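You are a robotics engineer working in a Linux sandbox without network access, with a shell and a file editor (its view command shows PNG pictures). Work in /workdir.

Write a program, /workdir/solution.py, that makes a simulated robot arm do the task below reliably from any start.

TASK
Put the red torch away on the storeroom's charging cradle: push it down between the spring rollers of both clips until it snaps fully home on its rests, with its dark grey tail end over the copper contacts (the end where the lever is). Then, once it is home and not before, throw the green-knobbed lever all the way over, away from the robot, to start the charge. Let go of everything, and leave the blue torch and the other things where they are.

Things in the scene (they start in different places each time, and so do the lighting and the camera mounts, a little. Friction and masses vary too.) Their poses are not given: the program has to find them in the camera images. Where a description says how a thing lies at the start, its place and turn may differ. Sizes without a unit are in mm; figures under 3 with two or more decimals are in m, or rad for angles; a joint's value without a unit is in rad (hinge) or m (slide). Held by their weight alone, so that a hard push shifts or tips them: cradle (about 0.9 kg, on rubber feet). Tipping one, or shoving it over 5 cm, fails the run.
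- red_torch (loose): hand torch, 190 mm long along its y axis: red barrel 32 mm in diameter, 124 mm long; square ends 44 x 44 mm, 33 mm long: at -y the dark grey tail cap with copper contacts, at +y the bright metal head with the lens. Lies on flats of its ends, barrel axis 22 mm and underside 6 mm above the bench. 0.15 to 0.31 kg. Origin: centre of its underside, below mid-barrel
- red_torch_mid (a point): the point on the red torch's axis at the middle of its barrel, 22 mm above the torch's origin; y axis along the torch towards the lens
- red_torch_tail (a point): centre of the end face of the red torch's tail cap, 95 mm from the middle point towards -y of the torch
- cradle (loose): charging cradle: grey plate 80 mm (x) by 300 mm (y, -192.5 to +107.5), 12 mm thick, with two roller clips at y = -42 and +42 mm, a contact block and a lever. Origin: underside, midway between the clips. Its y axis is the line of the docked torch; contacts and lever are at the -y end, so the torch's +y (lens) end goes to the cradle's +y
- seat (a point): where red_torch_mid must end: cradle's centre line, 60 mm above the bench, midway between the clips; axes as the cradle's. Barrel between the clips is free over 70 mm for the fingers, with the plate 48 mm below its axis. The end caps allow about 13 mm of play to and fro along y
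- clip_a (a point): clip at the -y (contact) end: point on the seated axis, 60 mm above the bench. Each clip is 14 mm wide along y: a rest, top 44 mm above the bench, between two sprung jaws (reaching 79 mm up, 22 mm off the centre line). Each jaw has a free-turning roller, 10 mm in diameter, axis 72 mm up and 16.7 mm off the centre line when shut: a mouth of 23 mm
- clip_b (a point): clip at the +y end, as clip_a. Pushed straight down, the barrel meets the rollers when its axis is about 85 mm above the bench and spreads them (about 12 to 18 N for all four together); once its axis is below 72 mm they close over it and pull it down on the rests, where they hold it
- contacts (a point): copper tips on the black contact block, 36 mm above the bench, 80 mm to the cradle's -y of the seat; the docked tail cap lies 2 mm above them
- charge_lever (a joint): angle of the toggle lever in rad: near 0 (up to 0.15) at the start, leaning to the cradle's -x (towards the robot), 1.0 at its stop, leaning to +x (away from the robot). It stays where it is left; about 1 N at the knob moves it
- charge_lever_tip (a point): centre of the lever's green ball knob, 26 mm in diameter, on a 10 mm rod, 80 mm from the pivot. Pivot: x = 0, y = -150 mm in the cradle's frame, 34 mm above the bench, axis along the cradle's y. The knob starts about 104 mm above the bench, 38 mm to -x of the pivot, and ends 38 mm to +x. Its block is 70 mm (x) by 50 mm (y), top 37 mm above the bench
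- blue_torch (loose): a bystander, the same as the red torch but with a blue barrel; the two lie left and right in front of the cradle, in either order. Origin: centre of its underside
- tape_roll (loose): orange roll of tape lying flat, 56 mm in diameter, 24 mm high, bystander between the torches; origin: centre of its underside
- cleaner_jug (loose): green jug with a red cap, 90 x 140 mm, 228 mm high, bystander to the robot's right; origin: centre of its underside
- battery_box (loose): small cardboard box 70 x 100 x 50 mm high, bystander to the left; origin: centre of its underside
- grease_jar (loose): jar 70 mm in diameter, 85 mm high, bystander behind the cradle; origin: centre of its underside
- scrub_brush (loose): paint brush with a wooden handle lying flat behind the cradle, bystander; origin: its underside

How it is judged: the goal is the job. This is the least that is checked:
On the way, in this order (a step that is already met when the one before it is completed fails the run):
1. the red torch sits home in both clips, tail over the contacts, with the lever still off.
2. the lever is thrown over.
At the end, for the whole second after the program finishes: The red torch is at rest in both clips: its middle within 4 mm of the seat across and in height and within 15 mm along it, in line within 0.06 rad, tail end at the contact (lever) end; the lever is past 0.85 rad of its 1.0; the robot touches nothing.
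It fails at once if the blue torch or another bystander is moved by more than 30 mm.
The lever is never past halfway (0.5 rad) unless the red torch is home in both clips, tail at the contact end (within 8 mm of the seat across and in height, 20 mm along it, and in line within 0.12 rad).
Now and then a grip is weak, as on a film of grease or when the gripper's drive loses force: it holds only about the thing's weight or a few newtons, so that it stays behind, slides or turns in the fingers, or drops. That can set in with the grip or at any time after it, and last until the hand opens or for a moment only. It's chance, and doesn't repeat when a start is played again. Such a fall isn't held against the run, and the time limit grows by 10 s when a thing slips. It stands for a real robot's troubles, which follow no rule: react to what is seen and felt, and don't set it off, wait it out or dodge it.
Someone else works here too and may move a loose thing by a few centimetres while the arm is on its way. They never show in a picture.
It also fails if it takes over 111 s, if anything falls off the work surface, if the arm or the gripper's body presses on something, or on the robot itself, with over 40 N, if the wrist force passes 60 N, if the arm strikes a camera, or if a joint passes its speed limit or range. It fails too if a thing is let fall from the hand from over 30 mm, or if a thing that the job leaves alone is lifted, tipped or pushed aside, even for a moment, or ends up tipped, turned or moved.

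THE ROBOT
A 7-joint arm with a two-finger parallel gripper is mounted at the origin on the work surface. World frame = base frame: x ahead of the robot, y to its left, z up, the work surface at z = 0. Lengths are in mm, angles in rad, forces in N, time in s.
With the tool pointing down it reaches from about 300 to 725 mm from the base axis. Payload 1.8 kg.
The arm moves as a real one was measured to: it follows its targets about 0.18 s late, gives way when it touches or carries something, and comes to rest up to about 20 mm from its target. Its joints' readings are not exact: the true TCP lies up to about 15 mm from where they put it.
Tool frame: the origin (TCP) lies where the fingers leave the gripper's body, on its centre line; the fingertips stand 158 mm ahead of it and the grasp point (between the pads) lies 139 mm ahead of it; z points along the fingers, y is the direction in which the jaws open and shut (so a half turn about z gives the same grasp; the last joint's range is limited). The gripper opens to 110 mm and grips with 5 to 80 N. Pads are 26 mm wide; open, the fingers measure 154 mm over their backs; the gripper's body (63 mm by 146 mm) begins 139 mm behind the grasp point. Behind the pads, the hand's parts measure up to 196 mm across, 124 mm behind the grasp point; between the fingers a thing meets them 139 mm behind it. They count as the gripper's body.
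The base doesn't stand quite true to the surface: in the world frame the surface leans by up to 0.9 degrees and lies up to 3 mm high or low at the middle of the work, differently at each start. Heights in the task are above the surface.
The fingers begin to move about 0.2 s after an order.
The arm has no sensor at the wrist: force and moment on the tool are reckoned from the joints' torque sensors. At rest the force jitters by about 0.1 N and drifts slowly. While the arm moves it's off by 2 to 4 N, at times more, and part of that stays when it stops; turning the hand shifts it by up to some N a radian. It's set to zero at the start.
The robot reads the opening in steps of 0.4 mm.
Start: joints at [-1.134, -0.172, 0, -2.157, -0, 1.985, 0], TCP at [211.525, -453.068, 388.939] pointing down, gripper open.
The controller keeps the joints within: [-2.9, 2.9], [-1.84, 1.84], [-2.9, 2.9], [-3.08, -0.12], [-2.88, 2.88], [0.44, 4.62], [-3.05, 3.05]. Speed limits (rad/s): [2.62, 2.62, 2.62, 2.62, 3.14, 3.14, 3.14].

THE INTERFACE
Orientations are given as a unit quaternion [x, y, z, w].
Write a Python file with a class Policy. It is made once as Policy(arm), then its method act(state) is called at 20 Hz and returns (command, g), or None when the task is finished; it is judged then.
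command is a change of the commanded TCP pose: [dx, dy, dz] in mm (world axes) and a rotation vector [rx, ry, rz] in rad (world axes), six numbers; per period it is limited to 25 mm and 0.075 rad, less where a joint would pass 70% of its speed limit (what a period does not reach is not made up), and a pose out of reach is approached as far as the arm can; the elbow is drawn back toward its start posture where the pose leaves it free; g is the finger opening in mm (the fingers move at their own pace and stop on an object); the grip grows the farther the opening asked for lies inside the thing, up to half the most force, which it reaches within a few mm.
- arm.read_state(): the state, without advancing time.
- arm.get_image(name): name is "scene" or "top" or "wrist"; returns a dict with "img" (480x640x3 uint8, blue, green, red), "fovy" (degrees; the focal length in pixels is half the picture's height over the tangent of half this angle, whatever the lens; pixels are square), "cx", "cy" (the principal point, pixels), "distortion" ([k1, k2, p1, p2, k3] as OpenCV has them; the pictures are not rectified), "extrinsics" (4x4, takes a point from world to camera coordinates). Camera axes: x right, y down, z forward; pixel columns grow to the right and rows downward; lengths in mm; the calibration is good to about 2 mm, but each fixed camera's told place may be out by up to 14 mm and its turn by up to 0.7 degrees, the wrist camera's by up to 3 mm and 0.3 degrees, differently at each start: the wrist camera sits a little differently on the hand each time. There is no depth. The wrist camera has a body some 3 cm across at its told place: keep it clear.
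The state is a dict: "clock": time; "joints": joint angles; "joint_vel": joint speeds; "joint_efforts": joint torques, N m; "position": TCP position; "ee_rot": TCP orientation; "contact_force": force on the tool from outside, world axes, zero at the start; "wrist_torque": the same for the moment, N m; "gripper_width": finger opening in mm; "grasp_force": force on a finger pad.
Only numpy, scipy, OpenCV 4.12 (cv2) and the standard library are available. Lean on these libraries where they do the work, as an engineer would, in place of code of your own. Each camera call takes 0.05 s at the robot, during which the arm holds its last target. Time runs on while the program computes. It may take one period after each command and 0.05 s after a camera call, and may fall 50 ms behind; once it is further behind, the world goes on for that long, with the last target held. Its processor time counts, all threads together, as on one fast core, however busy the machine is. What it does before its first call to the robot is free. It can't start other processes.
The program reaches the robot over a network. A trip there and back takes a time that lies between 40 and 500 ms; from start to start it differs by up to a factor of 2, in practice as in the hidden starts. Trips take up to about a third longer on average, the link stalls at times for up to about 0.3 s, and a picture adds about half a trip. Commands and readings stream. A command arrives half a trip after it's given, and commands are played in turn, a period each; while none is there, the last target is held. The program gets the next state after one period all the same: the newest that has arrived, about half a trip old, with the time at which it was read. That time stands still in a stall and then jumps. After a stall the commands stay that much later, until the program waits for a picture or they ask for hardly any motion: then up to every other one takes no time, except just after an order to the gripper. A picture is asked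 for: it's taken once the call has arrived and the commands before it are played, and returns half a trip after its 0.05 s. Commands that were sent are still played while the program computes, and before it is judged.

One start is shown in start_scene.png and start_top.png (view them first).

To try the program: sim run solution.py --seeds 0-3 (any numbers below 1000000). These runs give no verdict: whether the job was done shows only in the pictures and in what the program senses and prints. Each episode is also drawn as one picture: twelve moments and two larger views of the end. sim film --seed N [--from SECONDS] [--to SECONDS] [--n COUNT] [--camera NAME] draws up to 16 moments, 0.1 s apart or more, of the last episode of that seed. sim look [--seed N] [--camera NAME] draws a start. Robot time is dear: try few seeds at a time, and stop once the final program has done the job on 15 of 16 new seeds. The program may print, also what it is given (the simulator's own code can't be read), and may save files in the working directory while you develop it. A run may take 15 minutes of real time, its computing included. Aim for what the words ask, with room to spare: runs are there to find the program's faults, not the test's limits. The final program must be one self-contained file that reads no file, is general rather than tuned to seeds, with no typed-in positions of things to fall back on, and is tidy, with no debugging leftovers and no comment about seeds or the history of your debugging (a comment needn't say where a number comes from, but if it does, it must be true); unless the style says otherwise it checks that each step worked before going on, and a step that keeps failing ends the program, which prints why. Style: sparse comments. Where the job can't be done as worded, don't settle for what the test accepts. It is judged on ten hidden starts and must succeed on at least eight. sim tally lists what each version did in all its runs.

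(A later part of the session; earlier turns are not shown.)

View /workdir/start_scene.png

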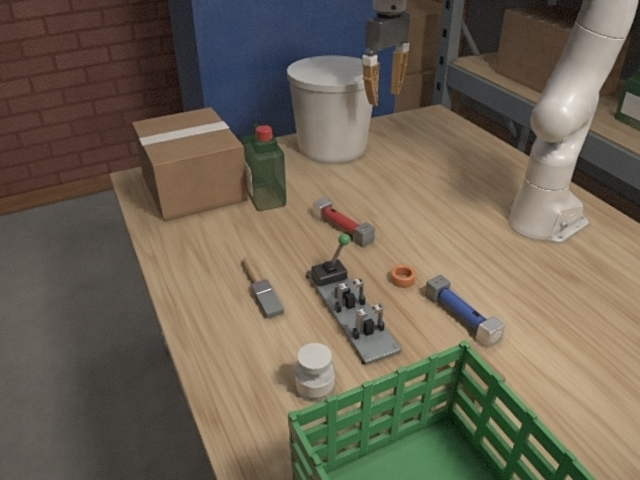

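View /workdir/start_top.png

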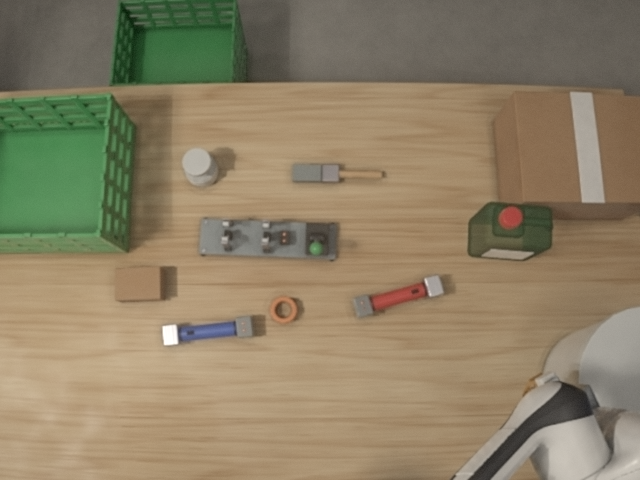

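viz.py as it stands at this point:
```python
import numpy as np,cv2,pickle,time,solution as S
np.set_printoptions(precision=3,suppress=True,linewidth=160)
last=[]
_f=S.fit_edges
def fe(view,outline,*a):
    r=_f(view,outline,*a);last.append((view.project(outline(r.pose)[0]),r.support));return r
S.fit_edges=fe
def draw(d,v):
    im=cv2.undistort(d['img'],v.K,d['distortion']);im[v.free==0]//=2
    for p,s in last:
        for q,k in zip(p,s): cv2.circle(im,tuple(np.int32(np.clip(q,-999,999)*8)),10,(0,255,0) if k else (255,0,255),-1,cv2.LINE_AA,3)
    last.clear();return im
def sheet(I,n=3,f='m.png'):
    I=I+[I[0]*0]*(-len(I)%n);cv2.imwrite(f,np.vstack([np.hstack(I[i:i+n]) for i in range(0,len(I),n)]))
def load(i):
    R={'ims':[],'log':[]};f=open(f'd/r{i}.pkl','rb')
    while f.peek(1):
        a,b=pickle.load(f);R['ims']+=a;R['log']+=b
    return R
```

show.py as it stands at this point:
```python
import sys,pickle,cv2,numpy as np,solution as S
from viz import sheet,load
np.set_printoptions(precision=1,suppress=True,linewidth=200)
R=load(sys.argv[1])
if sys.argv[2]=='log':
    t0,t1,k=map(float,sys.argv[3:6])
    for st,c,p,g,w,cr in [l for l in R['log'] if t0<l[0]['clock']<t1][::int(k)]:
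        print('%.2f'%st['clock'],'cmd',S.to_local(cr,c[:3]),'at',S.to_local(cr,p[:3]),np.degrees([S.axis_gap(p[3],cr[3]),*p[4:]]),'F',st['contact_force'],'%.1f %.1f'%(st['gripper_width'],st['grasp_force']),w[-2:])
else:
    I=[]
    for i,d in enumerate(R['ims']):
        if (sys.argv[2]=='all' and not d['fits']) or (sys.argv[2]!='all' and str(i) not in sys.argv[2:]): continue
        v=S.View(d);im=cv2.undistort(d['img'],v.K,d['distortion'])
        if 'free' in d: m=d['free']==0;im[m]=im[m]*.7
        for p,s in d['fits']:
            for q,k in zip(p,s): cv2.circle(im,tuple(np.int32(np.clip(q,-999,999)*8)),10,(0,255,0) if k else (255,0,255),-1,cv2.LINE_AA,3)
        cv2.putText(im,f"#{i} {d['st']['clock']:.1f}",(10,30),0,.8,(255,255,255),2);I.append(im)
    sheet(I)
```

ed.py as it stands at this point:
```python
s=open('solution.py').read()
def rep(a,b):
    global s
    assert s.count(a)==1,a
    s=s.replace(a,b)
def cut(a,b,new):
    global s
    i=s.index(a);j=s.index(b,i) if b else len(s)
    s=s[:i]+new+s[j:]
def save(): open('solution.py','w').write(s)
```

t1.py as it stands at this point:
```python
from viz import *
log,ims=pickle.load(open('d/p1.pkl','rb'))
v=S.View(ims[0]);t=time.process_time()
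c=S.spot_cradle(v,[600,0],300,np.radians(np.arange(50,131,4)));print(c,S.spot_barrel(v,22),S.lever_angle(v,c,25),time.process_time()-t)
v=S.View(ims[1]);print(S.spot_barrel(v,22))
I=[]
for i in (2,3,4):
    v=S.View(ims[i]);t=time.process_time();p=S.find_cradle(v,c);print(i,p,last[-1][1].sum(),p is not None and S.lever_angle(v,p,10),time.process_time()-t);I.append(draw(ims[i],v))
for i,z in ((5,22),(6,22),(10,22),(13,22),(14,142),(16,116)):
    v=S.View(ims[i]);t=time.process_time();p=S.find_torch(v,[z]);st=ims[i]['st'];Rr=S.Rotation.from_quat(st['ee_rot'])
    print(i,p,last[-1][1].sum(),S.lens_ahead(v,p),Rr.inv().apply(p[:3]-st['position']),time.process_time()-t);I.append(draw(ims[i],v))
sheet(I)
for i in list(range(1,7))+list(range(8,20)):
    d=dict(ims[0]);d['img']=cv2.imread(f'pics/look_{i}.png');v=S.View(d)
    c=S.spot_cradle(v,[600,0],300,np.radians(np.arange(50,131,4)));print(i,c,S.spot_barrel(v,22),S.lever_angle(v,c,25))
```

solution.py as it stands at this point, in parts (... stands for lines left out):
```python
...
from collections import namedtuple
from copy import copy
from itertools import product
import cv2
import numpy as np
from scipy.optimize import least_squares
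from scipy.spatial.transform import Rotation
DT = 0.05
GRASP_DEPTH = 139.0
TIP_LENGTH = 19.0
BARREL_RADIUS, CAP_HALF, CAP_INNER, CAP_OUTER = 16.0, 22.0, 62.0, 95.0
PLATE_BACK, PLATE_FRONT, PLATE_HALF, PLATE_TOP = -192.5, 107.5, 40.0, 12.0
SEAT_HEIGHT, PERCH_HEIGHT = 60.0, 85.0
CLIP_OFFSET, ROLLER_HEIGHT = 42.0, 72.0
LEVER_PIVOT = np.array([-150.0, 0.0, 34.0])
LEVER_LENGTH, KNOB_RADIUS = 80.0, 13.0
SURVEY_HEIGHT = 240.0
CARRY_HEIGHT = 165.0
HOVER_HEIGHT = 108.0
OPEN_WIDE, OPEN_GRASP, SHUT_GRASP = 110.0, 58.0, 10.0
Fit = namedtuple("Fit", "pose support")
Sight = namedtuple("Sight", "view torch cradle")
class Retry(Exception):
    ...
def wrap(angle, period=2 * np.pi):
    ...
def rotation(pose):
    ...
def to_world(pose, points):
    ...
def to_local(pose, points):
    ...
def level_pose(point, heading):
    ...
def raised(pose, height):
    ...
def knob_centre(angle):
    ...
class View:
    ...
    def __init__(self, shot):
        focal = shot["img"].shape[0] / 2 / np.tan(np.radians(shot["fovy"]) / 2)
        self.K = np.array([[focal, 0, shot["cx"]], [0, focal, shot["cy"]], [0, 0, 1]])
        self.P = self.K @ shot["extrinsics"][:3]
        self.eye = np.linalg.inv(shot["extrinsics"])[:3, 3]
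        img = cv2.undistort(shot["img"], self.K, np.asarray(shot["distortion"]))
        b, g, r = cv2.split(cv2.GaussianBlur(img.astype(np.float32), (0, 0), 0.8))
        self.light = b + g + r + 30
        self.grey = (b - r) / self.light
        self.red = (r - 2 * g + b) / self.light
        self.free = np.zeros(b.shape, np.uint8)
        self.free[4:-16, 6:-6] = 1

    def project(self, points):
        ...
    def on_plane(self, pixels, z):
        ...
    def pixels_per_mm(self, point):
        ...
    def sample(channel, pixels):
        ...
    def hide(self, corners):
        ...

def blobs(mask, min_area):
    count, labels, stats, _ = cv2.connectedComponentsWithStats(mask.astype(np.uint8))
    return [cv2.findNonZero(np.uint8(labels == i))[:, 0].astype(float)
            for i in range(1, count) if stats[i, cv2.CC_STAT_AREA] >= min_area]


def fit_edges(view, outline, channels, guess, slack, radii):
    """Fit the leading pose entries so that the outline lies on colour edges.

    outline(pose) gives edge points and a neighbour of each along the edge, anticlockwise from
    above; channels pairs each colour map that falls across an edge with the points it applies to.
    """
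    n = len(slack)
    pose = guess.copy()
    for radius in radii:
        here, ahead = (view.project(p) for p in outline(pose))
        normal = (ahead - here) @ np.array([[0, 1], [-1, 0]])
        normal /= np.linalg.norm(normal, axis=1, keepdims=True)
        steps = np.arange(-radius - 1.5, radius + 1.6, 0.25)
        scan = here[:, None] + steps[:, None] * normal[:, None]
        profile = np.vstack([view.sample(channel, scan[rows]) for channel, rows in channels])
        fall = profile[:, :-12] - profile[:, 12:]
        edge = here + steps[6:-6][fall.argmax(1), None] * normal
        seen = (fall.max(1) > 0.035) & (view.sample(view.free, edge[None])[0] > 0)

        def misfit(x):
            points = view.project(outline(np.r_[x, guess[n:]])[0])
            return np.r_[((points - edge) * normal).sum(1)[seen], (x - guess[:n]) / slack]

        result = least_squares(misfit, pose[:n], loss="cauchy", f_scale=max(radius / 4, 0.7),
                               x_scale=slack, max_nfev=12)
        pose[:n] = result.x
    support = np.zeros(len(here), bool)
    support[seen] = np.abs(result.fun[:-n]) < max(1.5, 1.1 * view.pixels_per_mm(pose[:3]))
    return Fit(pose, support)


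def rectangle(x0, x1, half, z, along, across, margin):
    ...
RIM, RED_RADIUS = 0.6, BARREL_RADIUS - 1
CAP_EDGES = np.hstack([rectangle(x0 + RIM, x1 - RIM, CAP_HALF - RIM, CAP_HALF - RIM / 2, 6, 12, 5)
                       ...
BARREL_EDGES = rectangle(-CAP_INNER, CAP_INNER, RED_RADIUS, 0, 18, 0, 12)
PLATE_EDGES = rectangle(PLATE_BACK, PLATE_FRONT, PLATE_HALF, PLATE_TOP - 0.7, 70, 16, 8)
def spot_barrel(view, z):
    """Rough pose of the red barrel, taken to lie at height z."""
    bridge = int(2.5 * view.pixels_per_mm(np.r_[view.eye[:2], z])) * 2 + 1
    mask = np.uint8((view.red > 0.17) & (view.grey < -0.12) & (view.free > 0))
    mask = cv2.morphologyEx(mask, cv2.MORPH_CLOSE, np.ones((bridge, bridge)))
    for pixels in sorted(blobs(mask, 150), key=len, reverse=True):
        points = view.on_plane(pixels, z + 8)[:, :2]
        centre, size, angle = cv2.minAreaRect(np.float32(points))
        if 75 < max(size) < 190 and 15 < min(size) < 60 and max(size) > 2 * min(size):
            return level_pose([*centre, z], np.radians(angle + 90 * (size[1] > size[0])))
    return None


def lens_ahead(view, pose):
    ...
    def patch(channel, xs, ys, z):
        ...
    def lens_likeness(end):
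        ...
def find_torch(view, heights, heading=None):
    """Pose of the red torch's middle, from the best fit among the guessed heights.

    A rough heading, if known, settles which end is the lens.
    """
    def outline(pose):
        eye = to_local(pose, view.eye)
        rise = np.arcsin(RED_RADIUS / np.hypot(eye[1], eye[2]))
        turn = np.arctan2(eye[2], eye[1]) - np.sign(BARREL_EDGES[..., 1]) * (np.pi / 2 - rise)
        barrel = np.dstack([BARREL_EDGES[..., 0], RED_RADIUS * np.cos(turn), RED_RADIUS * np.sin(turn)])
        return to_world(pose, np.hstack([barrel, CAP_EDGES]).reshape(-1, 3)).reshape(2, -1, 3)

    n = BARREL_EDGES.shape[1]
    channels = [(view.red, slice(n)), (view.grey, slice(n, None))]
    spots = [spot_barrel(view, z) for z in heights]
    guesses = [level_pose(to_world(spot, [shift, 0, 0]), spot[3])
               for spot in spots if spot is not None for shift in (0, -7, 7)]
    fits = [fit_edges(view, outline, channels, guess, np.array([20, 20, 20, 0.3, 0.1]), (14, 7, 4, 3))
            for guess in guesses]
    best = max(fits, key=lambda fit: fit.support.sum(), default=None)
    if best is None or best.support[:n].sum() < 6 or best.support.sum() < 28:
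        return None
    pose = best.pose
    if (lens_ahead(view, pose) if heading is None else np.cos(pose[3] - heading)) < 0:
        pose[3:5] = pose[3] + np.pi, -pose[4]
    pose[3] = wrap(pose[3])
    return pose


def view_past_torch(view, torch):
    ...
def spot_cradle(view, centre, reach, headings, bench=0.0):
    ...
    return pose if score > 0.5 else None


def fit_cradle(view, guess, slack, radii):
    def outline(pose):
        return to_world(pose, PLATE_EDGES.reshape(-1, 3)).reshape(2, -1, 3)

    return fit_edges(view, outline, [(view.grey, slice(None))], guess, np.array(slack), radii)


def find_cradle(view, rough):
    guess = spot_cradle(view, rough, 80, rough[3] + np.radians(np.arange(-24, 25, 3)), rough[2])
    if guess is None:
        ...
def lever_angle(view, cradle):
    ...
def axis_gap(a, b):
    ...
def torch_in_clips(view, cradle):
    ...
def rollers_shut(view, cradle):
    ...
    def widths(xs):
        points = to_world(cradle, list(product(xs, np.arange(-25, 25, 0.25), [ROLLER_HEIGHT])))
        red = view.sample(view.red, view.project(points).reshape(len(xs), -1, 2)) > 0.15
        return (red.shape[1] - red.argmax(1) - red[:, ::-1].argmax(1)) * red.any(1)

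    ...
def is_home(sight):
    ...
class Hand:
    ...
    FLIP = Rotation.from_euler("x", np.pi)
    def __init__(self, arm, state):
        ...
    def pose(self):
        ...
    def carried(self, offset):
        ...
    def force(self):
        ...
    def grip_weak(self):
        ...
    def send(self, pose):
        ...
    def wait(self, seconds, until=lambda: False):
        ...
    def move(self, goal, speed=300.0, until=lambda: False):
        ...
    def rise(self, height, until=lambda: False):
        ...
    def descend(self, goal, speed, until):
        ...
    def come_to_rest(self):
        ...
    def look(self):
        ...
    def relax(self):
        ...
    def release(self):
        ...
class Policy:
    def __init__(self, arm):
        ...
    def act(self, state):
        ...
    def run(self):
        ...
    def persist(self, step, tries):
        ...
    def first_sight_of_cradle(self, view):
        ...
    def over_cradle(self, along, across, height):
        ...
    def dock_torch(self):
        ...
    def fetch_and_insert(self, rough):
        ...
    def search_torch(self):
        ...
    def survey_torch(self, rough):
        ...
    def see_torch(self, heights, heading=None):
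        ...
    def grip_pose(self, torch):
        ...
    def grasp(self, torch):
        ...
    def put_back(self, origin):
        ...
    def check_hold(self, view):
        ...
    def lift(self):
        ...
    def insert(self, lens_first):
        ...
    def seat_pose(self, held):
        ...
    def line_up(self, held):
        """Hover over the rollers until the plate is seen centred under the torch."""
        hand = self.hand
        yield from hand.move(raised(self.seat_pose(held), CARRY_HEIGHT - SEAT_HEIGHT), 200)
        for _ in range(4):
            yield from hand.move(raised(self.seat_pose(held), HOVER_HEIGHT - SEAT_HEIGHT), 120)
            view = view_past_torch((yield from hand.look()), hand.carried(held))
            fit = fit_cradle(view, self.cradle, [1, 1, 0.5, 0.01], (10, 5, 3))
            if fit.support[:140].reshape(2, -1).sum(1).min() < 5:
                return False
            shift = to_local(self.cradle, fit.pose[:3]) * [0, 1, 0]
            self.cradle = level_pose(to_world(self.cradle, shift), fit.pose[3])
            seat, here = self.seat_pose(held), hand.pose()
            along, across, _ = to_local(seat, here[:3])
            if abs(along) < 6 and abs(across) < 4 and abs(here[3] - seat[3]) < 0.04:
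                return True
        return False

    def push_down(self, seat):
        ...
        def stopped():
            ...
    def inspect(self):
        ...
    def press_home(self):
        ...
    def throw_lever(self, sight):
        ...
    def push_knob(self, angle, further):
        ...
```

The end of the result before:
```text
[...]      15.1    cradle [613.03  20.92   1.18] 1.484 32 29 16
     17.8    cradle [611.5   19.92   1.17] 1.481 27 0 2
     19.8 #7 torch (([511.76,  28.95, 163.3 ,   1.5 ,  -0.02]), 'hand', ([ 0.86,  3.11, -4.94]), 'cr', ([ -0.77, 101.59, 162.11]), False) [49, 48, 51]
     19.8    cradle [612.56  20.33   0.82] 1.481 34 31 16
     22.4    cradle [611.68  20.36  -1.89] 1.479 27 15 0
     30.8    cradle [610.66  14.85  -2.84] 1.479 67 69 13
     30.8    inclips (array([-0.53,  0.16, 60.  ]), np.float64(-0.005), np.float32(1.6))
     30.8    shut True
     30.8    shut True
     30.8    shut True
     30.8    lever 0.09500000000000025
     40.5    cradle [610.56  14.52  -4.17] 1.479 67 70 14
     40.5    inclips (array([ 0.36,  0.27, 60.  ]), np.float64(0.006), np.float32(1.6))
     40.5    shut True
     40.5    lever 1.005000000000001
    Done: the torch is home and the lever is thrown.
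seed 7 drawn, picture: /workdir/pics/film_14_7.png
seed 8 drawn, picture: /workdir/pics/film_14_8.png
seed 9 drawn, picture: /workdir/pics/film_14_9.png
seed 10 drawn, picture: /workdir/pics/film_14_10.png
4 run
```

```bash
cd /workdir; cat > t5.py <<'E'
from viz import *
Z=[];W=[]
for r,i in ((52146,9),(12161,8),(34973,10),(45916,9)):
    R=load(r);d=R['ims'][i];v=S.View(d);c=R['ims'][i+1]['cradle']
    xs=np.arange(-70,70,.25);pts=S.to_world(c,list(S.product(xs,np.arange(-30,30,.25),[72])));px=v.project(pts).reshape(len(xs),-1,2)
    im=cv2.undistort(d['img'],v.K,d['distortion']);rr=v.sample(v.red,px)
    Z+=[v.sample(im,px),cv2.cvtColor(np.uint8(np.clip(rr*400,0,255)),cv2.COLOR_GRAY2BGR)]
    red=rr>.15;print(((red.shape[1] - red.argmax(1) - red[:, ::-1].argmax(1)) * red.any(1)/4)[::8].round())
sheet(Z,8,'m2.png')
E
python3 t5.py; python3 show.py 52146 5 6 9; cp m.png a.png; python3 show.py 34973 5 6 8; cp m.png b.png;python3 show.py 12161 4 5 6; python3 -c "
import cv2,numpy as np;cv2.imwrite('m.png',np.vstack([cv2.imread(f) for f in ('a.png','b.png','m.png')]))"
```

View /workdir/m.png

View /workdir/m2.png

```text
[ 0.  0.  0.  0.  0.  0.  0.  0.  4. 25. 27. 27. 25. 22. 18. 18. 22. 22. 22. 22. 20. 18. 19. 27. 28. 27. 28. 27. 27. 28. 27. 27. 27. 27. 27. 27. 27. 28. 28.
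 27. 27. 27. 27. 27. 27. 27. 27. 26. 26. 26. 26. 26. 26. 24. 23. 20.  2.  0.  0.  0.  0.  0.  0.  2.  0.  0.  0.  0.  0.  0.]
[29. 30. 30. 31. 32. 32. 32. 32. 32. 32. 32. 32. 32. 32. 32. 32. 32. 32. 32. 32. 32. 32. 32. 32. 32. 32. 32. 32. 32. 32. 32. 32. 32. 32. 32. 32. 32. 32. 32.
 32. 32. 32. 32. 32. 32. 32. 32. 32. 32. 32. 32. 32. 32. 32. 32. 32. 32. 32. 31. 31. 31. 30. 28. 26. 28. 24.  0.  0.  0.  0.]
[ 0.  0.  0. 15. 26. 27. 27. 27. 28. 28. 27. 20. 21. 23. 23. 23. 23. 22. 20. 28. 30. 29. 29. 29. 29. 29. 29. 29. 29. 29. 29. 29. 29. 29. 29. 29. 29. 29. 29.
 29. 29. 29. 29. 29. 29. 29. 29. 29. 29. 29. 29. 28. 28. 28. 20. 20. 23. 23. 23. 23. 22. 19. 25. 27. 24. 26. 26.  8.  0.  0.]
[ 0.  0.  0.  0.  0.  0. 26. 28. 31. 32. 28. 18. 20. 23. 23. 23. 23. 21. 19. 28. 30. 30. 30. 30. 30. 30. 30. 30. 30. 30. 30. 30. 30. 30. 30. 30. 30. 30. 30.
 30. 30. 30. 30. 32. 33. 33. 32. 32. 30. 30. 30. 30. 30. 26. 19. 22. 23. 23. 23. 23. 20. 20. 27. 29. 28. 27. 26. 27. 25.  7.]
```

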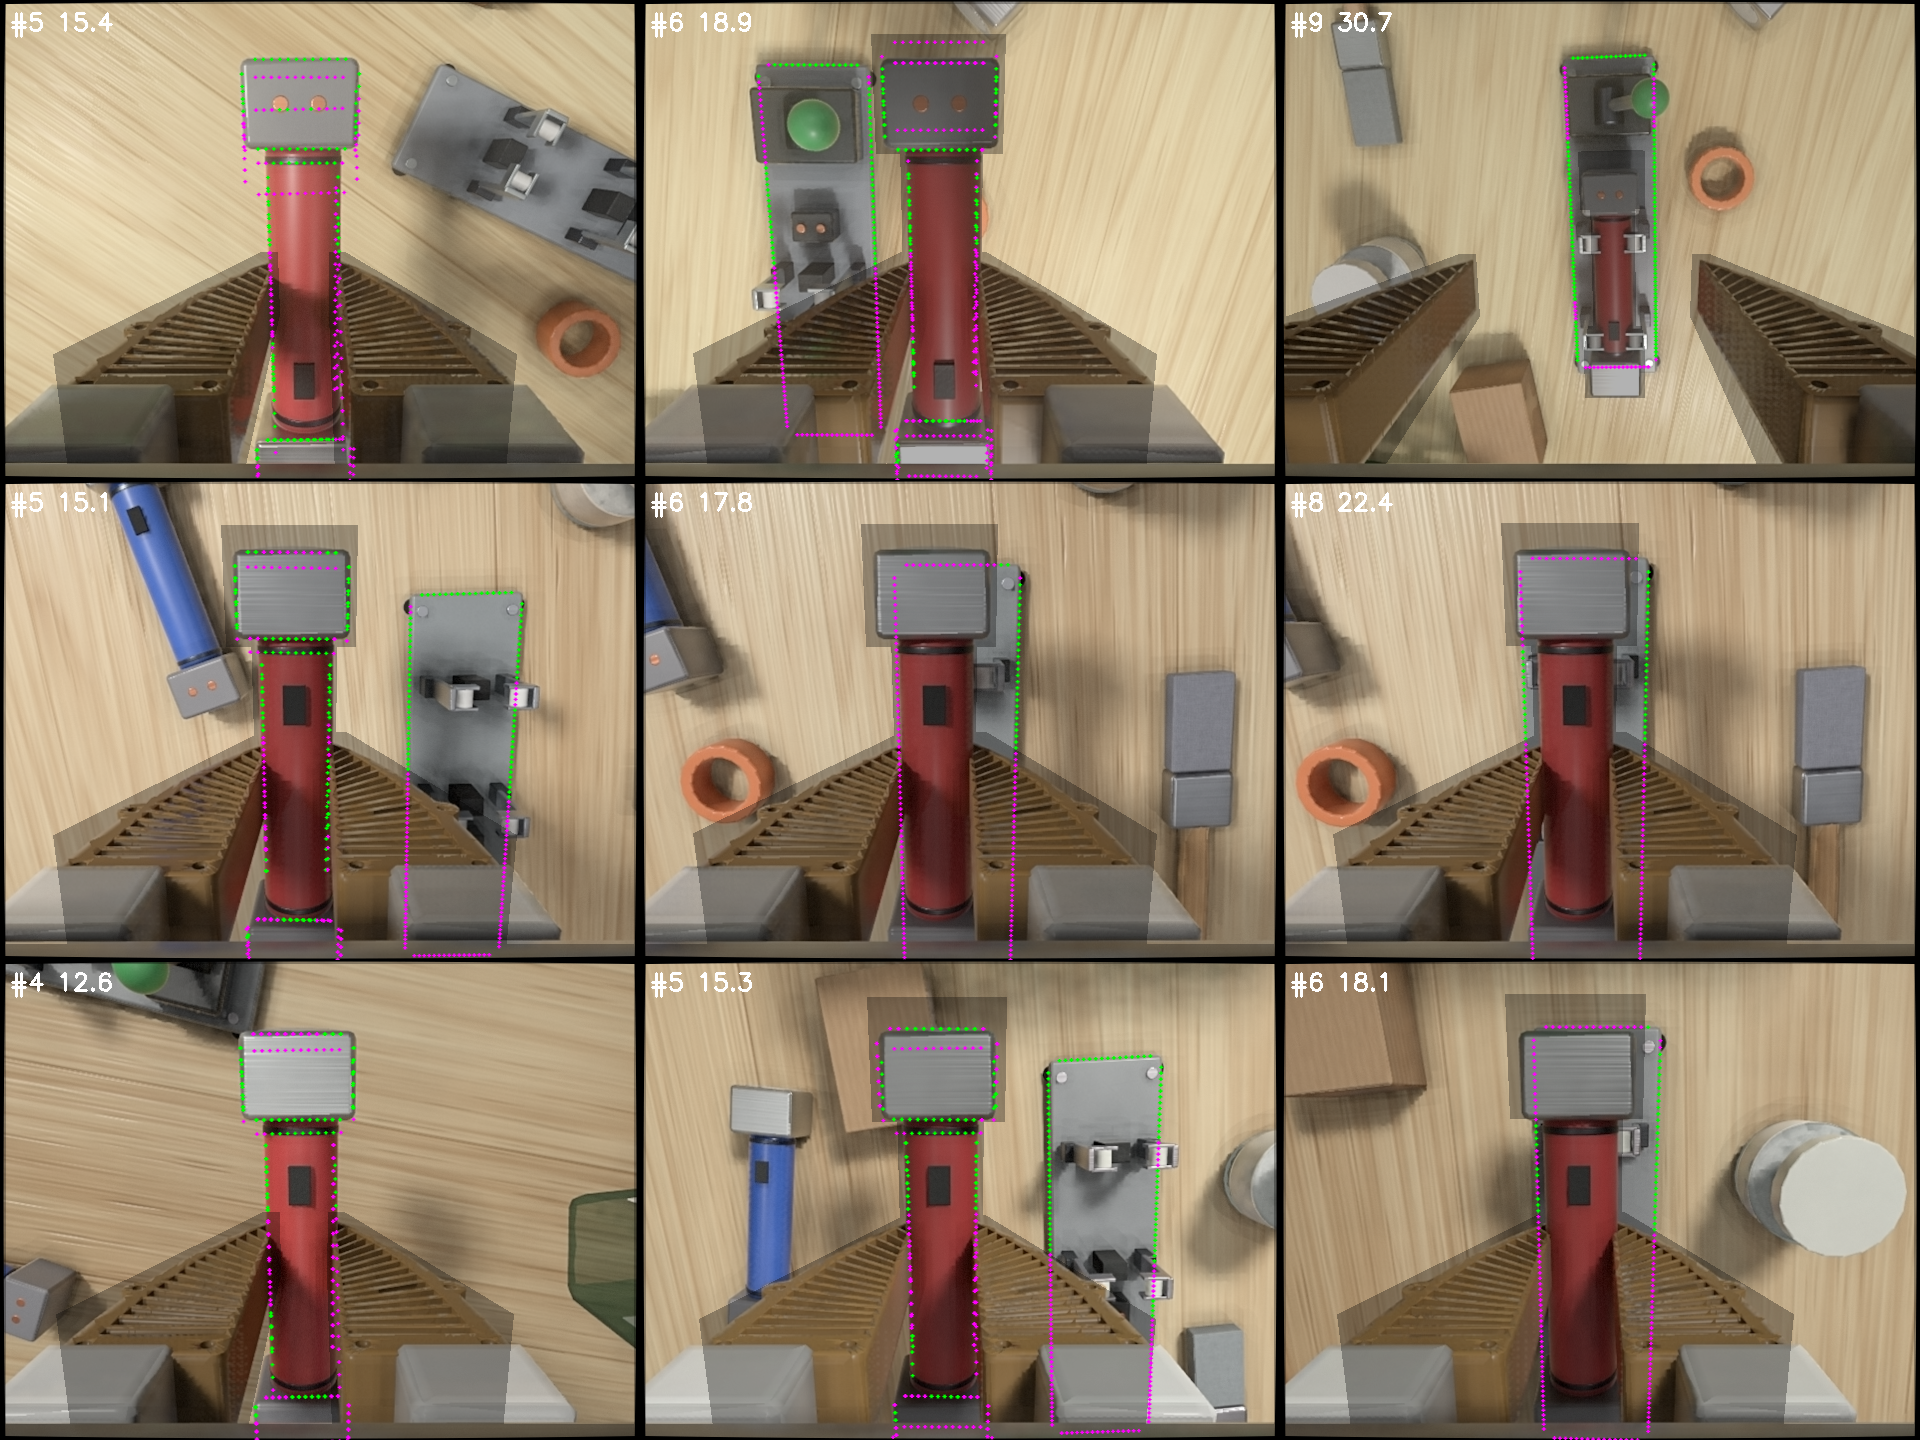

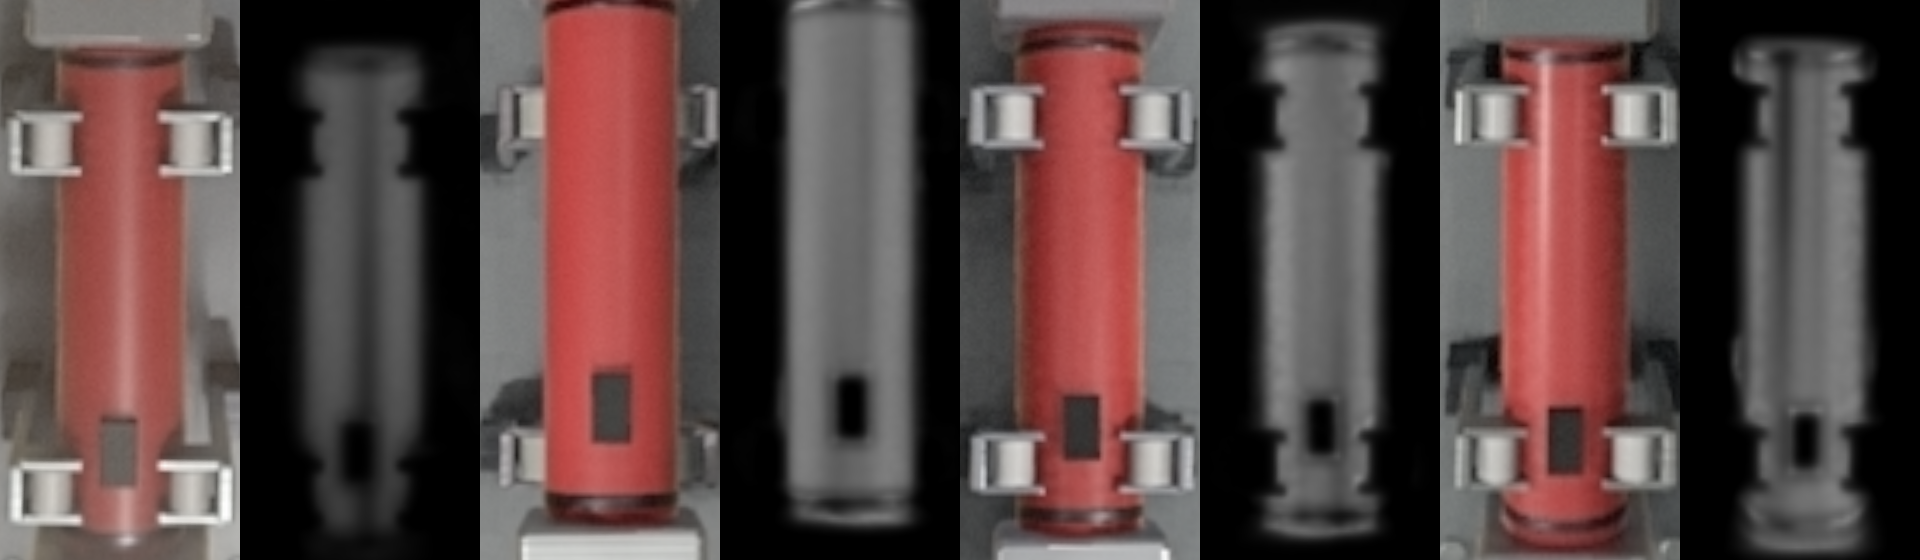

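```bash
cd /workdir; python3 - <<'E'
from ed import *
rep("mask = np.uint8((view.red > 0.17) & (view.grey < -0.12) & (view.free > 0))","mask = np.uint8((view.red > np.maximum(0.08, -0.55 * view.grey)) & (view.grey < -0.08) & (view.free > 0))")
rep('''        red = view.sample(view.red, view.project(points).reshape(len(xs), -1, 2)) > 0.15
''','''        redness = view.sample(view.red, view.project(points).reshape(len(xs), -1, 2))
        red = redness > np.maximum(0.55 * redness.max(1, keepdims=True), 0.05)
''')
rep('''        self.free = np.zeros(b.shape, np.uint8)
        self.free[4:-16, 6:-6] = 1
''','''        self.frame = np.zeros(b.shape, np.uint8)
        self.frame[4:-16, 6:-6] = 1
        self.free = self.frame.copy()
''')
rep("def fit_edges(view, outline, channels, guess, slack, radii):","def fit_edges(view, outline, channels, usable, guess, slack, radii):")
rep("view.sample(view.free, edge[None])","view.sample(usable, edge[None])")
rep("fit_edges(view, outline, channels, guess, np.array([20, 20, 20, 0.3, 0.1]), (14, 7, 4, 3))","fit_edges(view, outline, channels, view.frame, guess, [20, 20, 20, 0.3, 0.1], (14, 7, 4, 3))")
rep("[(view.grey, slice(None))], guess, np.array(slack), radii)","[(view.grey, slice(None))], view.free, guess, slack, radii)")
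rep("if fit.support[:140].reshape(2, -1).sum(1).min() < 5:","if fit.support.sum() < 15:")
save()
E
cat > t6.py <<'E'
from viz import *
import sys,glob
def fingers(v,st):
    tool=S.Rotation.from_quat(st['ee_rot']);pose=np.r_[st['position']+tool.apply([0,0,139]),(tool*S.Hand.FLIP).as_euler('ZYX')];half=st['gripper_width']/2
    for side in (-1,1):
        v.hide(S.to_world(pose,[*S.product((-16,16),(side*(half-2),side*(half+6)),[-19]),*S.product((-20,20),(side*(half-2),side*(half+40)),[100])]))
    return pose
M=[]
for f in (sys.argv[1:] or sorted(x[3:-4] for x in glob.glob('d/r*.pkl'))):
  R=load(f);print('==',f);n=0
  for i,d in enumerate(R['ims']):
    v=S.View(d)
    if d['name']!='wrist': print(i,d['name'],S.spot_barrel(v,22));continue
    if not d['fits']: continue
    st=d['st'];g=fingers(v,st)
    if np.linalg.norm(g[:2]-d['cradle'][:2])<80 and g[2]>200:
        n+=1
        if n>3: continue
        b=S.spot_barrel(v,d['cradle'][2]+60);c=S.find_cradle(S.view_past_torch(v,b),d['cradle'])
        if c is None: print(i,'nocradle');continue
        t=S.torch_in_clips(v,c)
        print(i,'insp',S.to_local(c,t[:3]),round(t[3]-c[3],3),round(S.lens_ahead(v,t),1),S.rollers_shut(v,c))
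    elif len(d['fits'][0][1])<150 and st['gripper_width']<40:
        last.clear();t=S.find_torch(v,[g[2]],g[3])
        print(i,t is not None and (S.to_local(g,t[:3]).round(1).tolist(),float(t[4].round(2))),[int(l[1].sum()) for l in last])
d=R['ims'][0]
for i in list(range(1,7))+list(range(8,20)):
    d=dict(d);d['img']=cv2.imread(f'pics/look_{i}.png');v=S.View(d);print(i,S.spot_barrel(v,22))
E
python3 t6.py
```

```text
== 12161
0 top [ 538.712 -119.883   22.       0.188    0.       0.   ]
4 ([0.1, 1.4, -7.9], -0.04) [59, 48, 60]
5 ([3.7, 1.0, -2.7], -0.11) [61, 47, 61]
8 insp [-7.163  2.485 60.   ] -0.008 1.9 False
12 insp [-6.319  1.189 60.   ] -0.019 1.9 True
16 insp [-6.276  1.58  60.   ] -0.008 1.8 True
== 2192449
0 top [ 523.548 -137.064   22.       0.247    0.       0.   ]
5 ([-2.8, 0.0, -1.6], -0.05) [74, 52, 74]
6 ([-4.1, -0.1, -3.0], -0.02) [77, 77, 63]
9 insp [ 4.605  1.142 60.   ] 0.004 2.2 True
13 insp [ 5.361  1.075 60.   ] 0.006 2.3 True
17 nocradle
== 2194598
0 top [ 538.712 -119.883   22.       0.188    0.       0.   ]
4 ([0.7, 1.1, -8.1], -0.05) [60, 51, 61]
5 ([2.9, 1.2, -5.7], -0.08) [70, 50, 69]
8 insp [-4.423  1.08  60.   ] -0.003 1.8 True
11 insp [-3.775  1.115 60.   ] -0.005 1.8 True
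14 insp [-3.034  1.18  60.   ] -0.012 1.9 True
== 2194601
0 top [ 512.905 -137.36    22.       1.374    0.       0.   ]
4 ([-2.0, -0.7, -8.6], -0.02) [74, 75, 63]
5 top [510.249 121.701  22.      2.836   0.      0.   ]
9 ([4.0, -0.0, -2.8], -0.05) [77, 77, 61]
10 ([-3.5, -0.4, -8.3], -0.01) [77, 77, 65]
15 insp [-0.487  1.071 60.   ] -0.017 1.7 True
16 ([4.0, -0.2, -3.3], -0.02) [75, 74, 42]
19 insp [ 6.428  0.103 60.   ] -0.005 2.1 True
23 insp [ 6.561 -0.006 60.   ] 0.011 2.1 True
== 2194602
0 top [ 540.093 -161.966   22.       0.25     0.       0.   ]
7 ([-0.1, 0.7, -4.7], -0.02) [72, 53, 72]
8 ([0.2, 0.6, -4.0], -0.02) [70, 70, 54]
13 insp [ 4.834  1.054 60.   ] -0.005 1.5 True
17 insp [ 4.717  1.141 60.   ] 0.007 1.6 True
== 34973
0 top [ 488.703 -176.425   22.       2.749    0.       0.   ]
4 ([-0.4, 2.9, -2.8], -0.02) [65, 65, 54]
5 ([-3.7, 3.7, -9.8], -0.07) [58, 59, 57]
7 ([-3.4, 3.7, -9.4], -0.07) [59, 61, 58]
10 insp [-0.257  0.588 60.   ] -0.005 1.6 True
14 insp [ 0.039  0.826 60.   ] -0.008 1.6 True
== 45916
0 top [ 531.274 -149.95    22.       0.332    0.       0.   ]
4 ([1.7, 1.3, -1.3], -0.05) [74, 45, 74]
5 ([1.4, 1.8, -2.5], -0.04) [75, 74, 59]
9 insp [ 5.535  0.589 60.   ] -0.004 1.6 True
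13 insp [ 5.504  1.076 60.   ] 0.008 1.6 True
== 52146
0 top [428.155 249.851  22.      0.605   0.      0.   ]
5 ([4.1, -0.6, -0.4], -0.04) [75, 41, 75]
6 ([2.6, -0.6, -2.5], 0.03) [60, 56, 43]
9 insp [ 3.881  0.241 60.   ] -0.009 1.6 True
13 insp [ 4.285  0.124 60.   ] 0.001 1.6 True
17 insp [ 4.314  0.188 60.   ] 0.008 1.6 True
== 85349
0 top [342.447 272.164  22.      0.037   0.      0.   ]
5 ([-3.1, 0.9, -1.4], -0.06) [77, 65, 78]
6 ([-1.9, 0.6, -1.1], -0.03) [74, 75, 56]
10 insp [ 5.609  0.573 60.   ] -0.013 2.1 True
14 insp [ 6.216  1.301 60.   ] 0.008 2.1 True
1 [ 509.854 -185.824   22.       0.103    0.       0.   ]
2 [ 524.153 -173.807   22.       0.267    0.       0.   ]
3 [ 561.461 -111.771   22.       0.191    0.       0.   ]
4 [ 533.59  -162.403   22.       0.304    0.       0.   ]
5 [510.77  128.231  22.      2.869   0.      0.   ]
6 [ 495.37  -130.364   22.       1.368    0.       0.   ]
8 [ 495.404 -219.027   22.       2.798    0.       0.   ]
9 [527.879  95.626  22.      1.026   0.      0.   ]
10 [ 419.33  -249.222   22.       2.838    0.       0.   ]
11 [523.715  62.066  22.      1.687   0.      0.   ]
12 [ 439.367 -237.991   22.       2.287    0.       0.   ]
13 [503.867 177.182  22.      2.947   0.      0.   ]
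14 [ 432.731 -141.689   22.       2.813    0.       0.   ]
15 [450.073 181.313  22.      2.392   0.      0.   ]
16 [ 508.018 -298.416   22.       1.708    0.       0.   ]
17 [398.861 217.375  22.      1.709   0.      0.   ]
18 [427.734  79.847  22.      0.619   0.      0.   ]
19 [ 546.295 -107.028   22.       2.694    0.       0.   ]
/workdir/solution.py:191: RuntimeWarning: invalid value encountered in arcsin
  rise = np.arcsin(RED_RADIUS / np.hypot(eye[1], eye[2]))
```

```bash
cd /workdir; python3 show.py 45916 log 32.5 39 3;  python3 show.py 85349 log 36.5 43 4; python3 show.py 85349 11 12 13; sim film --seed 8 --from 38 --to 42.5 --n 12 --camera scene
```

View /workdir/m.png

```text
32.97 cmd [-148.    77.6  108.8] at [-148.7   82.   107.9] [ 0.  -0.2 -1.9] F [ 0.3 -0.4  0.3] 0.4 0.0 ['push_knob', 'move']
33.11 cmd [-148.    74.6  108.8] at [-148.7   82.   107.9] [ 0.  -0.2 -1.9] F [ 0.2 -0.4  0.1] 0.4 0.0 ['push_knob', 'move']
33.25 cmd [-148.1   69.5  108.8] at [-148.7   82.   107.9] [ 0.  -0.2 -1.9] F [ 0.3 -0.4  0.2] 0.4 0.0 ['push_knob', 'move']
33.41 cmd [-148.2   62.5  108.9] at [-148.7   82.   107.9] [ 0.  -0.2 -1.9] F [ 0.3 -0.5  0.3] 0.4 0.0 ['push_knob', 'move']
33.57 cmd [-148.3   54.2  108.9] at [-148.7   81.8  108. ] [ 0.1 -0.2 -1.9] F [ 0.4 -0.7 -0.1] 0.4 0.0 ['push_knob', 'move']
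33.72 cmd [-148.4   44.8  108.9] at [-148.9   81.1  108.2] [ 0.1 -0.2 -1.8] F [ 0.1 -1.1 -0.1] 0.4 0.0 ['push_knob', 'move']
33.86 cmd [-148.5   34.9  108.9] at [-149.    79.6  108.5] [ 0.1 -0.2 -1.5] F [-0.4 -1.9  0.3] 0.4 0.0 ['push_knob', 'move']
34.01 cmd [-148.7   24.6  109. ] at [-149.3   75.9  109.4] [ 0.1 -0.3 -1.3] F [ 0.1 -1.7  0.3] 0.4 0.0 ['push_knob', 'move']
34.15 cmd [-148.8   14.5  109. ] at [-149.9   69.4  110.1] [ 0.2 -0.4 -1.1] F [-0.6 -0.9  1.6] 0.4 0.0 ['push_knob', 'move']
34.31 cmd [-148.9    4.9  109. ] at [-150.4   60.7  110.9] [ 0.2 -0.5 -0.9] F [-9.  -1.2 12.9] 0.4 7.5 ['push_knob', 'move']
34.47 cmd [-149.    -3.9  109. ] at [-150.6   51.1  114.8] [ 0.2 -0.5 -0.3] F [-2.2 -0.4  3.3] 0.4 1.8 ['push_knob', 'move']
34.62 cmd [-149.1  -11.3  109.1] at [-150.8   40.5  115.7] [ 0.2 -0.5  0. ] F [-2.4 -1.6  3.1] 0.4 1.4 ['push_knob', 'move']
34.77 cmd [-149.2  -17.1  109.1] at [-151.1   29.8  114.7] [ 0.2 -0.5  0.2] F [-2.  -2.1  2.5] 0.4 0.8 ['push_knob', 'move']
34.92 cmd [-149.3  -20.8  109.1] at [-151.4   19.7  112.4] [ 0.2 -0.5  0.2] F [-1.9 -2.8  0.2] 0.4 0.6 ['push_knob', 'move']
35.06 cmd [-149.3  -22.2  109.1] at [-151.5   10.5  110.9] [ 0.2 -0.5  0.3] F [ 0.8 -2.8  0.4] 0.4 0.5 ['push_knob', 'move']
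35.22 cmd [-149.3  -22.2  109.1] at [-151.6    1.7  109.6] [ 0.2 -0.5  0.4] F [-1.1 -2.4 -0.6] 0.4 0.3 ['come_to_rest', 'wait']
35.37 cmd [-149.3  -22.2  109.1] at [-151.7   -4.8  108.1] [ 0.2 -0.5  0.5] F [-1.3 -2.1  1.1] 0.4 0.3 ['come_to_rest', 'wait']
35.50 cmd [-149.3  -22.6  109.1] at [-151.8   -9.7  107.5] [ 0.2 -0.5  0.6] F [-4.9 -1.6  5.2] 0.4 3.3 ['push_knob', 'move']
36.37 cmd [-149.3  -26.5  109.1] at [-151.8   -9.7  107.5] [ 0.2 -0.5  0.6] F [-4.  -1.8  3. ] 0.4 2.5 ['push_knob', 'move']
36.52 cmd [-149.3  -30.5  109.1] at [-151.8   -9.7  107.5] [ 0.2 -0.5  0.6] F [-4.1 -1.8  2.9] 0.4 2.5 ['push_knob', 'move']
36.66 cmd [-149.3  -30.9  109.1] at [-151.8   -9.7  107.5] [ 0.2 -0.5  0.6] F [-4.1 -1.8  2.9] 0.4 2.5 ['come_to_rest', 'wait']
36.80 cmd [-149.3  -30.9  109.1] at [-151.8   -9.8  107.5] [ 0.2 -0.5  0.6] F [-4.3 -1.7  2.7] 0.4 2.4 ['come_to_rest', 'wait']
36.96 cmd [-149.3  -30.9  109.1] at [-151.8  -10.8  107.6] [ 0.2 -0.5  0.7] F [-4.9 -1.6  2.7] 0.4 2.4 ['come_to_rest', 'wait']
37.83 cmd [-149.3  -23.5  109.1] at [-151.9  -19.5  107.9] [ 0.2 -0.5  0.9] F [-3.4 -1.4  2.9] 0.4 2.3 ['push_knob', 'move']
37.98 cmd [-149.3   -9.6  109.1] at [-151.9  -19.5  107.9] [ 0.2 -0.5  0.9] F [-3.4 -1.4  2.8] 0.4 2.3 ['push_knob', 'move']
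38.13 cmd [-149.3   -2.2  109.1] at [-151.9  -19.5  107.9] [ 0.2 -0.5  0.9] F [-3.4 -1.3  2.8] 0.4 2.3 ['push_knob', 'move']
38.27 cmd [-149.3   -2.2  125.8] at [-151.9  -19.5  107.9] [ 0.2 -0.5  0.9] F [-3.4 -1.3  2.9] 0.4 2.3 ['rise', 'move']
38.43 cmd [-149.3   -2.2  153.6] at [-151.9  -19.   107.8] [ 0.2 -0.5  0.8] F [-4.1 -1.6  3.9] 0.4 2.5 ['rise', 'move']
38.58 cmd [-147.6   -2.2  163.2] at [-151.9  -15.8  107.3] [ 0.1 -0.5  0.6] F [-2.3 -1.   4.2] 0.4 2.7 ['inspect', 'move']
38.73 cmd [-126.7   -2.5  179.7] at [-151.9   -7.1  106.8] [ 0.1 -0.4  0.3] F [-1.4 -2.   2.7] 0.4 1.2 ['inspect', 'move']
38.88 cmd [-93.5  -3.1 205.9] at [-152.    -5.7  110.8] [ 0.1 -0.4  0.6] F [ 1.  -1.2 -0.5] 0.4 0.0 ['inspect', 'move']
36.84 cmd [-145.8   78.2  109.1] at [-146.    81.5  107.5] [ 0.3  0.5 -1.8] F [-0.9  1.9 -0.2] 0.4 0.0 ['push_knob', 'move']
37.03 cmd [-146.    73.6  109.1] at [-145.9   81.5  107.5] [ 0.3  0.5 -1.8] F [-0.8  1.9  0. ] 0.4 0.0 ['push_knob', 'move']
37.23 cmd [-146.3   65.4  109.2] at [-145.9   81.5  107.5] [ 0.3  0.5 -1.8] F [-0.8  1.8  0. ] 0.4 0.0 ['push_knob', 'move']
37.44 cmd [-146.8   54.5  109.2] at [-145.9   81.5  107.5] [ 0.3  0.5 -1.8] F [-0.7  1.6 -0.2] 0.4 0.0 ['push_knob', 'move']
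37.64 cmd [-147.3   41.7  109.3] at [-145.4   80.8  107.6] [ 0.3  0.5 -1.7] F [-1.1  1.  -0.3] 0.4 0.0 ['push_knob', 'move']
37.84 cmd [-147.8   28.   109.4] at [-144.2   78.7  108.3] [ 0.5  0.5 -1.5] F [-3.1  1.8 -0.5] 0.4 0.0 ['push_knob', 'move']
38.03 cmd [-148.4   14.3  109.5] at [-144.1   71.4  110.2] [ 0.7  0.4 -1.1] F [-0.6  2.1 -0.8] 0.4 0.0 ['push_knob', 'move']
38.24 cmd [-148.9    1.5  109.6] at [-144.9   60.8  112.3] [ 1.   0.2 -0.7] F [-5.4  2.9  5. ] 0.4 2.8 ['push_knob', 'move']
38.43 cmd [-149.3   -9.4  109.7] at [-145.1   47.9  118. ] [ 1.5 -0.1  0.2] F [-3.5  3.8  6.3] 0.4 2.6 ['push_knob', 'move']
38.64 cmd [-149.6  -17.6  109.7] at [-147.2   31.5  117.3] [ 1.7 -0.3  0.8] F [-1.4  2.5  3.2] 0.4 0.9 ['push_knob', 'move']
38.84 cmd [-149.8  -22.2  109.7] at [-149.2   16.7  111.6] [ 1.7 -0.4  1. ] F [-3.2  2.3  1.9] 0.4 0.6 ['push_knob', 'move']
39.03 cmd [-149.8  -22.8  109.7] at [-149.8    3.5  109.1] [ 1.7 -0.5  1.3] F [-1.1  2.6  1.4] 0.4 0.3 ['come_to_rest', 'wait']
39.23 cmd [-149.8  -22.8  109.7] at [-150.3   -6.2  107.5] [ 1.6 -0.4  1.4] F [-2.7  2.2 -1.9] 0.4 0.3 ['come_to_rest', 'wait']
40.24 cmd [-149.8  -24.2  109.7] at [-150.6  -10.8  107.4] [ 1.5 -0.1  0.7] F [-5.7  1.4 -0.1] 0.4 1.9 ['push_knob', 'move']
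40.45 cmd [-149.8  -30.6  109.7] at [-150.6  -10.8  107.4] [ 1.5 -0.1  0.7] F [-5.7  1.5 -0.1] 0.4 1.9 ['push_knob', 'move']
40.65 cmd [-149.8  -32.   109.7] at [-150.6  -10.8  107.4] [ 1.5 -0.1  0.7] F [-5.7  1.5 -0.1] 0.4 1.9 ['come_to_rest', 'wait']
40.85 cmd [-149.8  -32.   109.7] at [-150.6  -10.8  107.4] [ 1.5 -0.1  0.6] F [-5.7  1.3 -0.1] 0.4 1.9 ['come_to_rest', 'wait']
41.85 cmd [-149.8  -28.3  109.7] at [-150.6  -20.8  108. ] [ 1.5 -0.1  0.8] F [-5.2  1.5 -1.5] 0.4 1.9 ['push_knob', 'move']
42.06 cmd [-149.8  -10.4  109.7] at [-150.6  -20.8  108. ] [ 1.5 -0.1  0.8] F [-5.2  1.5 -1.5] 0.4 1.9 ['push_knob', 'move']
42.25 cmd [-149.8   -2.8  111.7] at [-150.6  -20.8  108. ] [ 1.5 -0.1  0.8] F [-5.2  1.4 -1.4] 0.4 1.9 ['rise', 'move']
42.46 cmd [-149.8   -2.8  143.3] at [-150.6  -20.8  108. ] [ 1.5 -0.1  0.8] F [-5.2  1.4 -1.5] 0.4 1.9 ['rise', 'move']
42.65 cmd [-149.8   -2.8  167.3] at [-150.9  -19.7  107.6] [ 1.4 -0.   0.7] F [-4.3  2.8  2.6] 0.4 2.7 ['rise', 'move']
42.84 cmd [-127.2   -2.8  184.1] at [-150.7   -8.6  107.1] [1.1 0.2 0.1] F [-2.   3.5  0.6] 0.4 0.0 ['inspect', 'move']
picture: /workdir/pics/part_0_8.png
```

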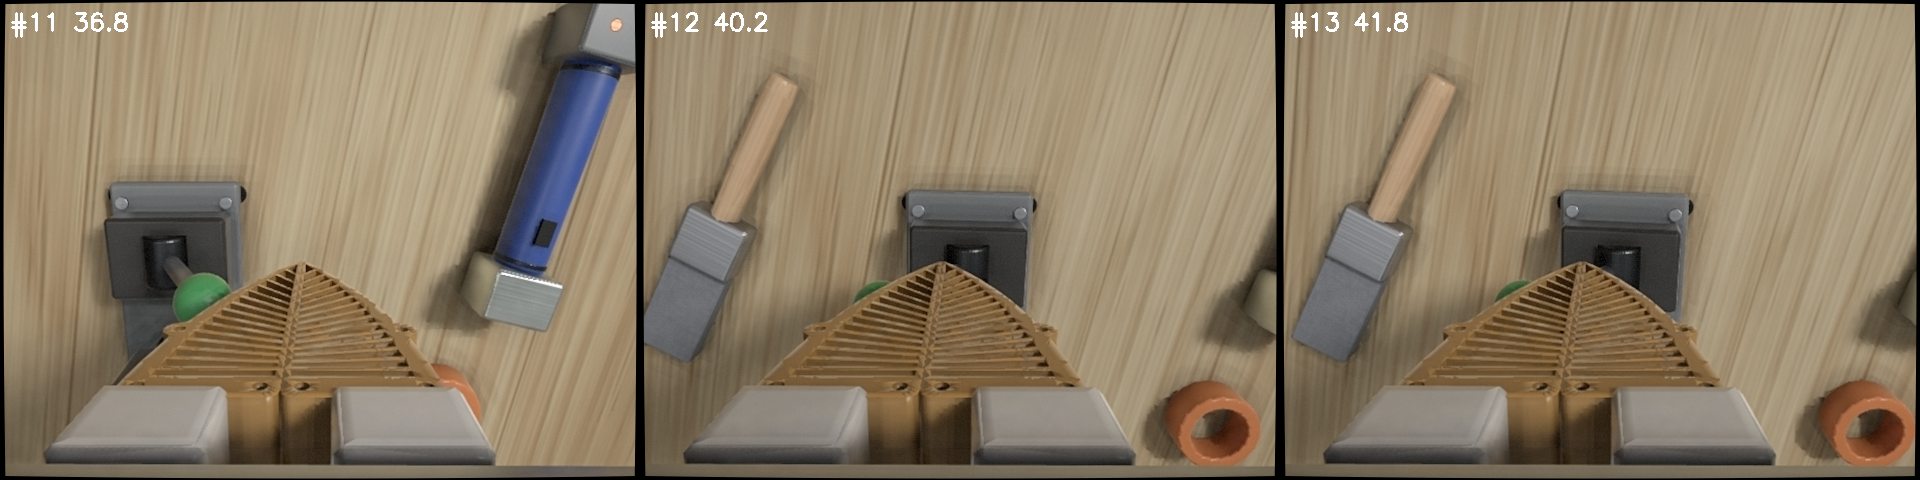

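```bash
cd /workdir; python3 - <<'E'
from viz import *
import glob
for f in ['2192449','2194598','2194602','12161','34973','45916','85349']:
    R=load(f);L=[l for l in R['log'] if 'push_knob' in l[4] or (f=='2192449' and 'throw_lever' in l[4] and l[0]['clock']<38.5)]
    o=[]
    for st,c,p,g,w,cr in L:
        tool=S.Rotation.from_quat(st['ee_rot']);q=S.to_local(cr,st['position']+tool.apply([0,0,139]))
        if q[1]<1 and q[2]<125 and (not o or abs(o[-1][0]-q[1])>.5): o.append((round(float(q[1]),1),round(st['grasp_force'],1)))
    print(f,round(L[-1][1][3],1),round(q[2]),o)
E
```

```text
2192449 -1.7 109 [(0.9, 0.3), (-1.0, 0.3), (-3.3, 0.3), (-5.5, 0.3), (-7.2, 2.0), (-8.4, 2.0), (-21.4, 2.0)]
2194598 1.5 110 [(-1.6, 0.3), (-3.6, 0.3), (-6.2, 0.3), (-8.1, 2.4), (-8.7, 2.4), (-9.4, 2.0), (-12.1, 2.3), (-13.1, 2.2), (-14.2, 2.2), (-15.3, 2.2), (-23.0, 2.1)]
2194602 -1.7 108 [(0.2, 0.3), (-2.0, 0.3), (-4.5, 0.3), (-7.2, 0.8), (-8.1, 2.4), (-8.8, 2.1), (-9.5, 2.0), (-10.3, 2.2), (-11.5, 2.1), (-12.4, 2.1), (-13.3, 2.1), (-14.4, 2.1), (-15.7, 2.1), (-17.0, 2.1), (-21.1, 2.0)]
12161 1.5 109 [(-1.0, 0.4), (-3.5, 0.3), (-5.8, 0.3), (-7.2, 0.3), (-9.6, 1.8), (-11.5, 2.1), (-12.0, 2.1), (-12.5, 2.1), (-13.7, 2.1), (-14.7, 2.1), (-22.4, 2.1)]
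34973 1.5 108 [(-1.3, 0.3), (-3.5, 0.3), (-6.3, 0.3), (-8.6, 0.3), (-10.5, 0.3), (-12.3, 1.9), (-13.1, 1.9), (-14.3, 2.1), (-15.4, 2.0), (-16.5, 2.0), (-17.8, 2.0), (-19.3, 2.0), (-24.5, 2.0)]
45916 -1.6 108 [(-0.6, 0.3), (-2.8, 0.3), (-4.8, 0.3), (-6.6, 0.3), (-8.0, 2.4), (-8.7, 3.3), (-9.7, 2.5), (-10.3, 2.4), (-10.8, 2.4), (-12.0, 2.4), (-19.5, 2.3)]
85349 -1.4 108 [(0.4, 0.3), (-1.2, 0.3), (-4.0, 0.3), (-6.2, 0.3), (-8.7, 0.3), (-10.0, 1.7), (-10.8, 1.9), (-11.7, 1.9), (-20.8, 1.9)]
```

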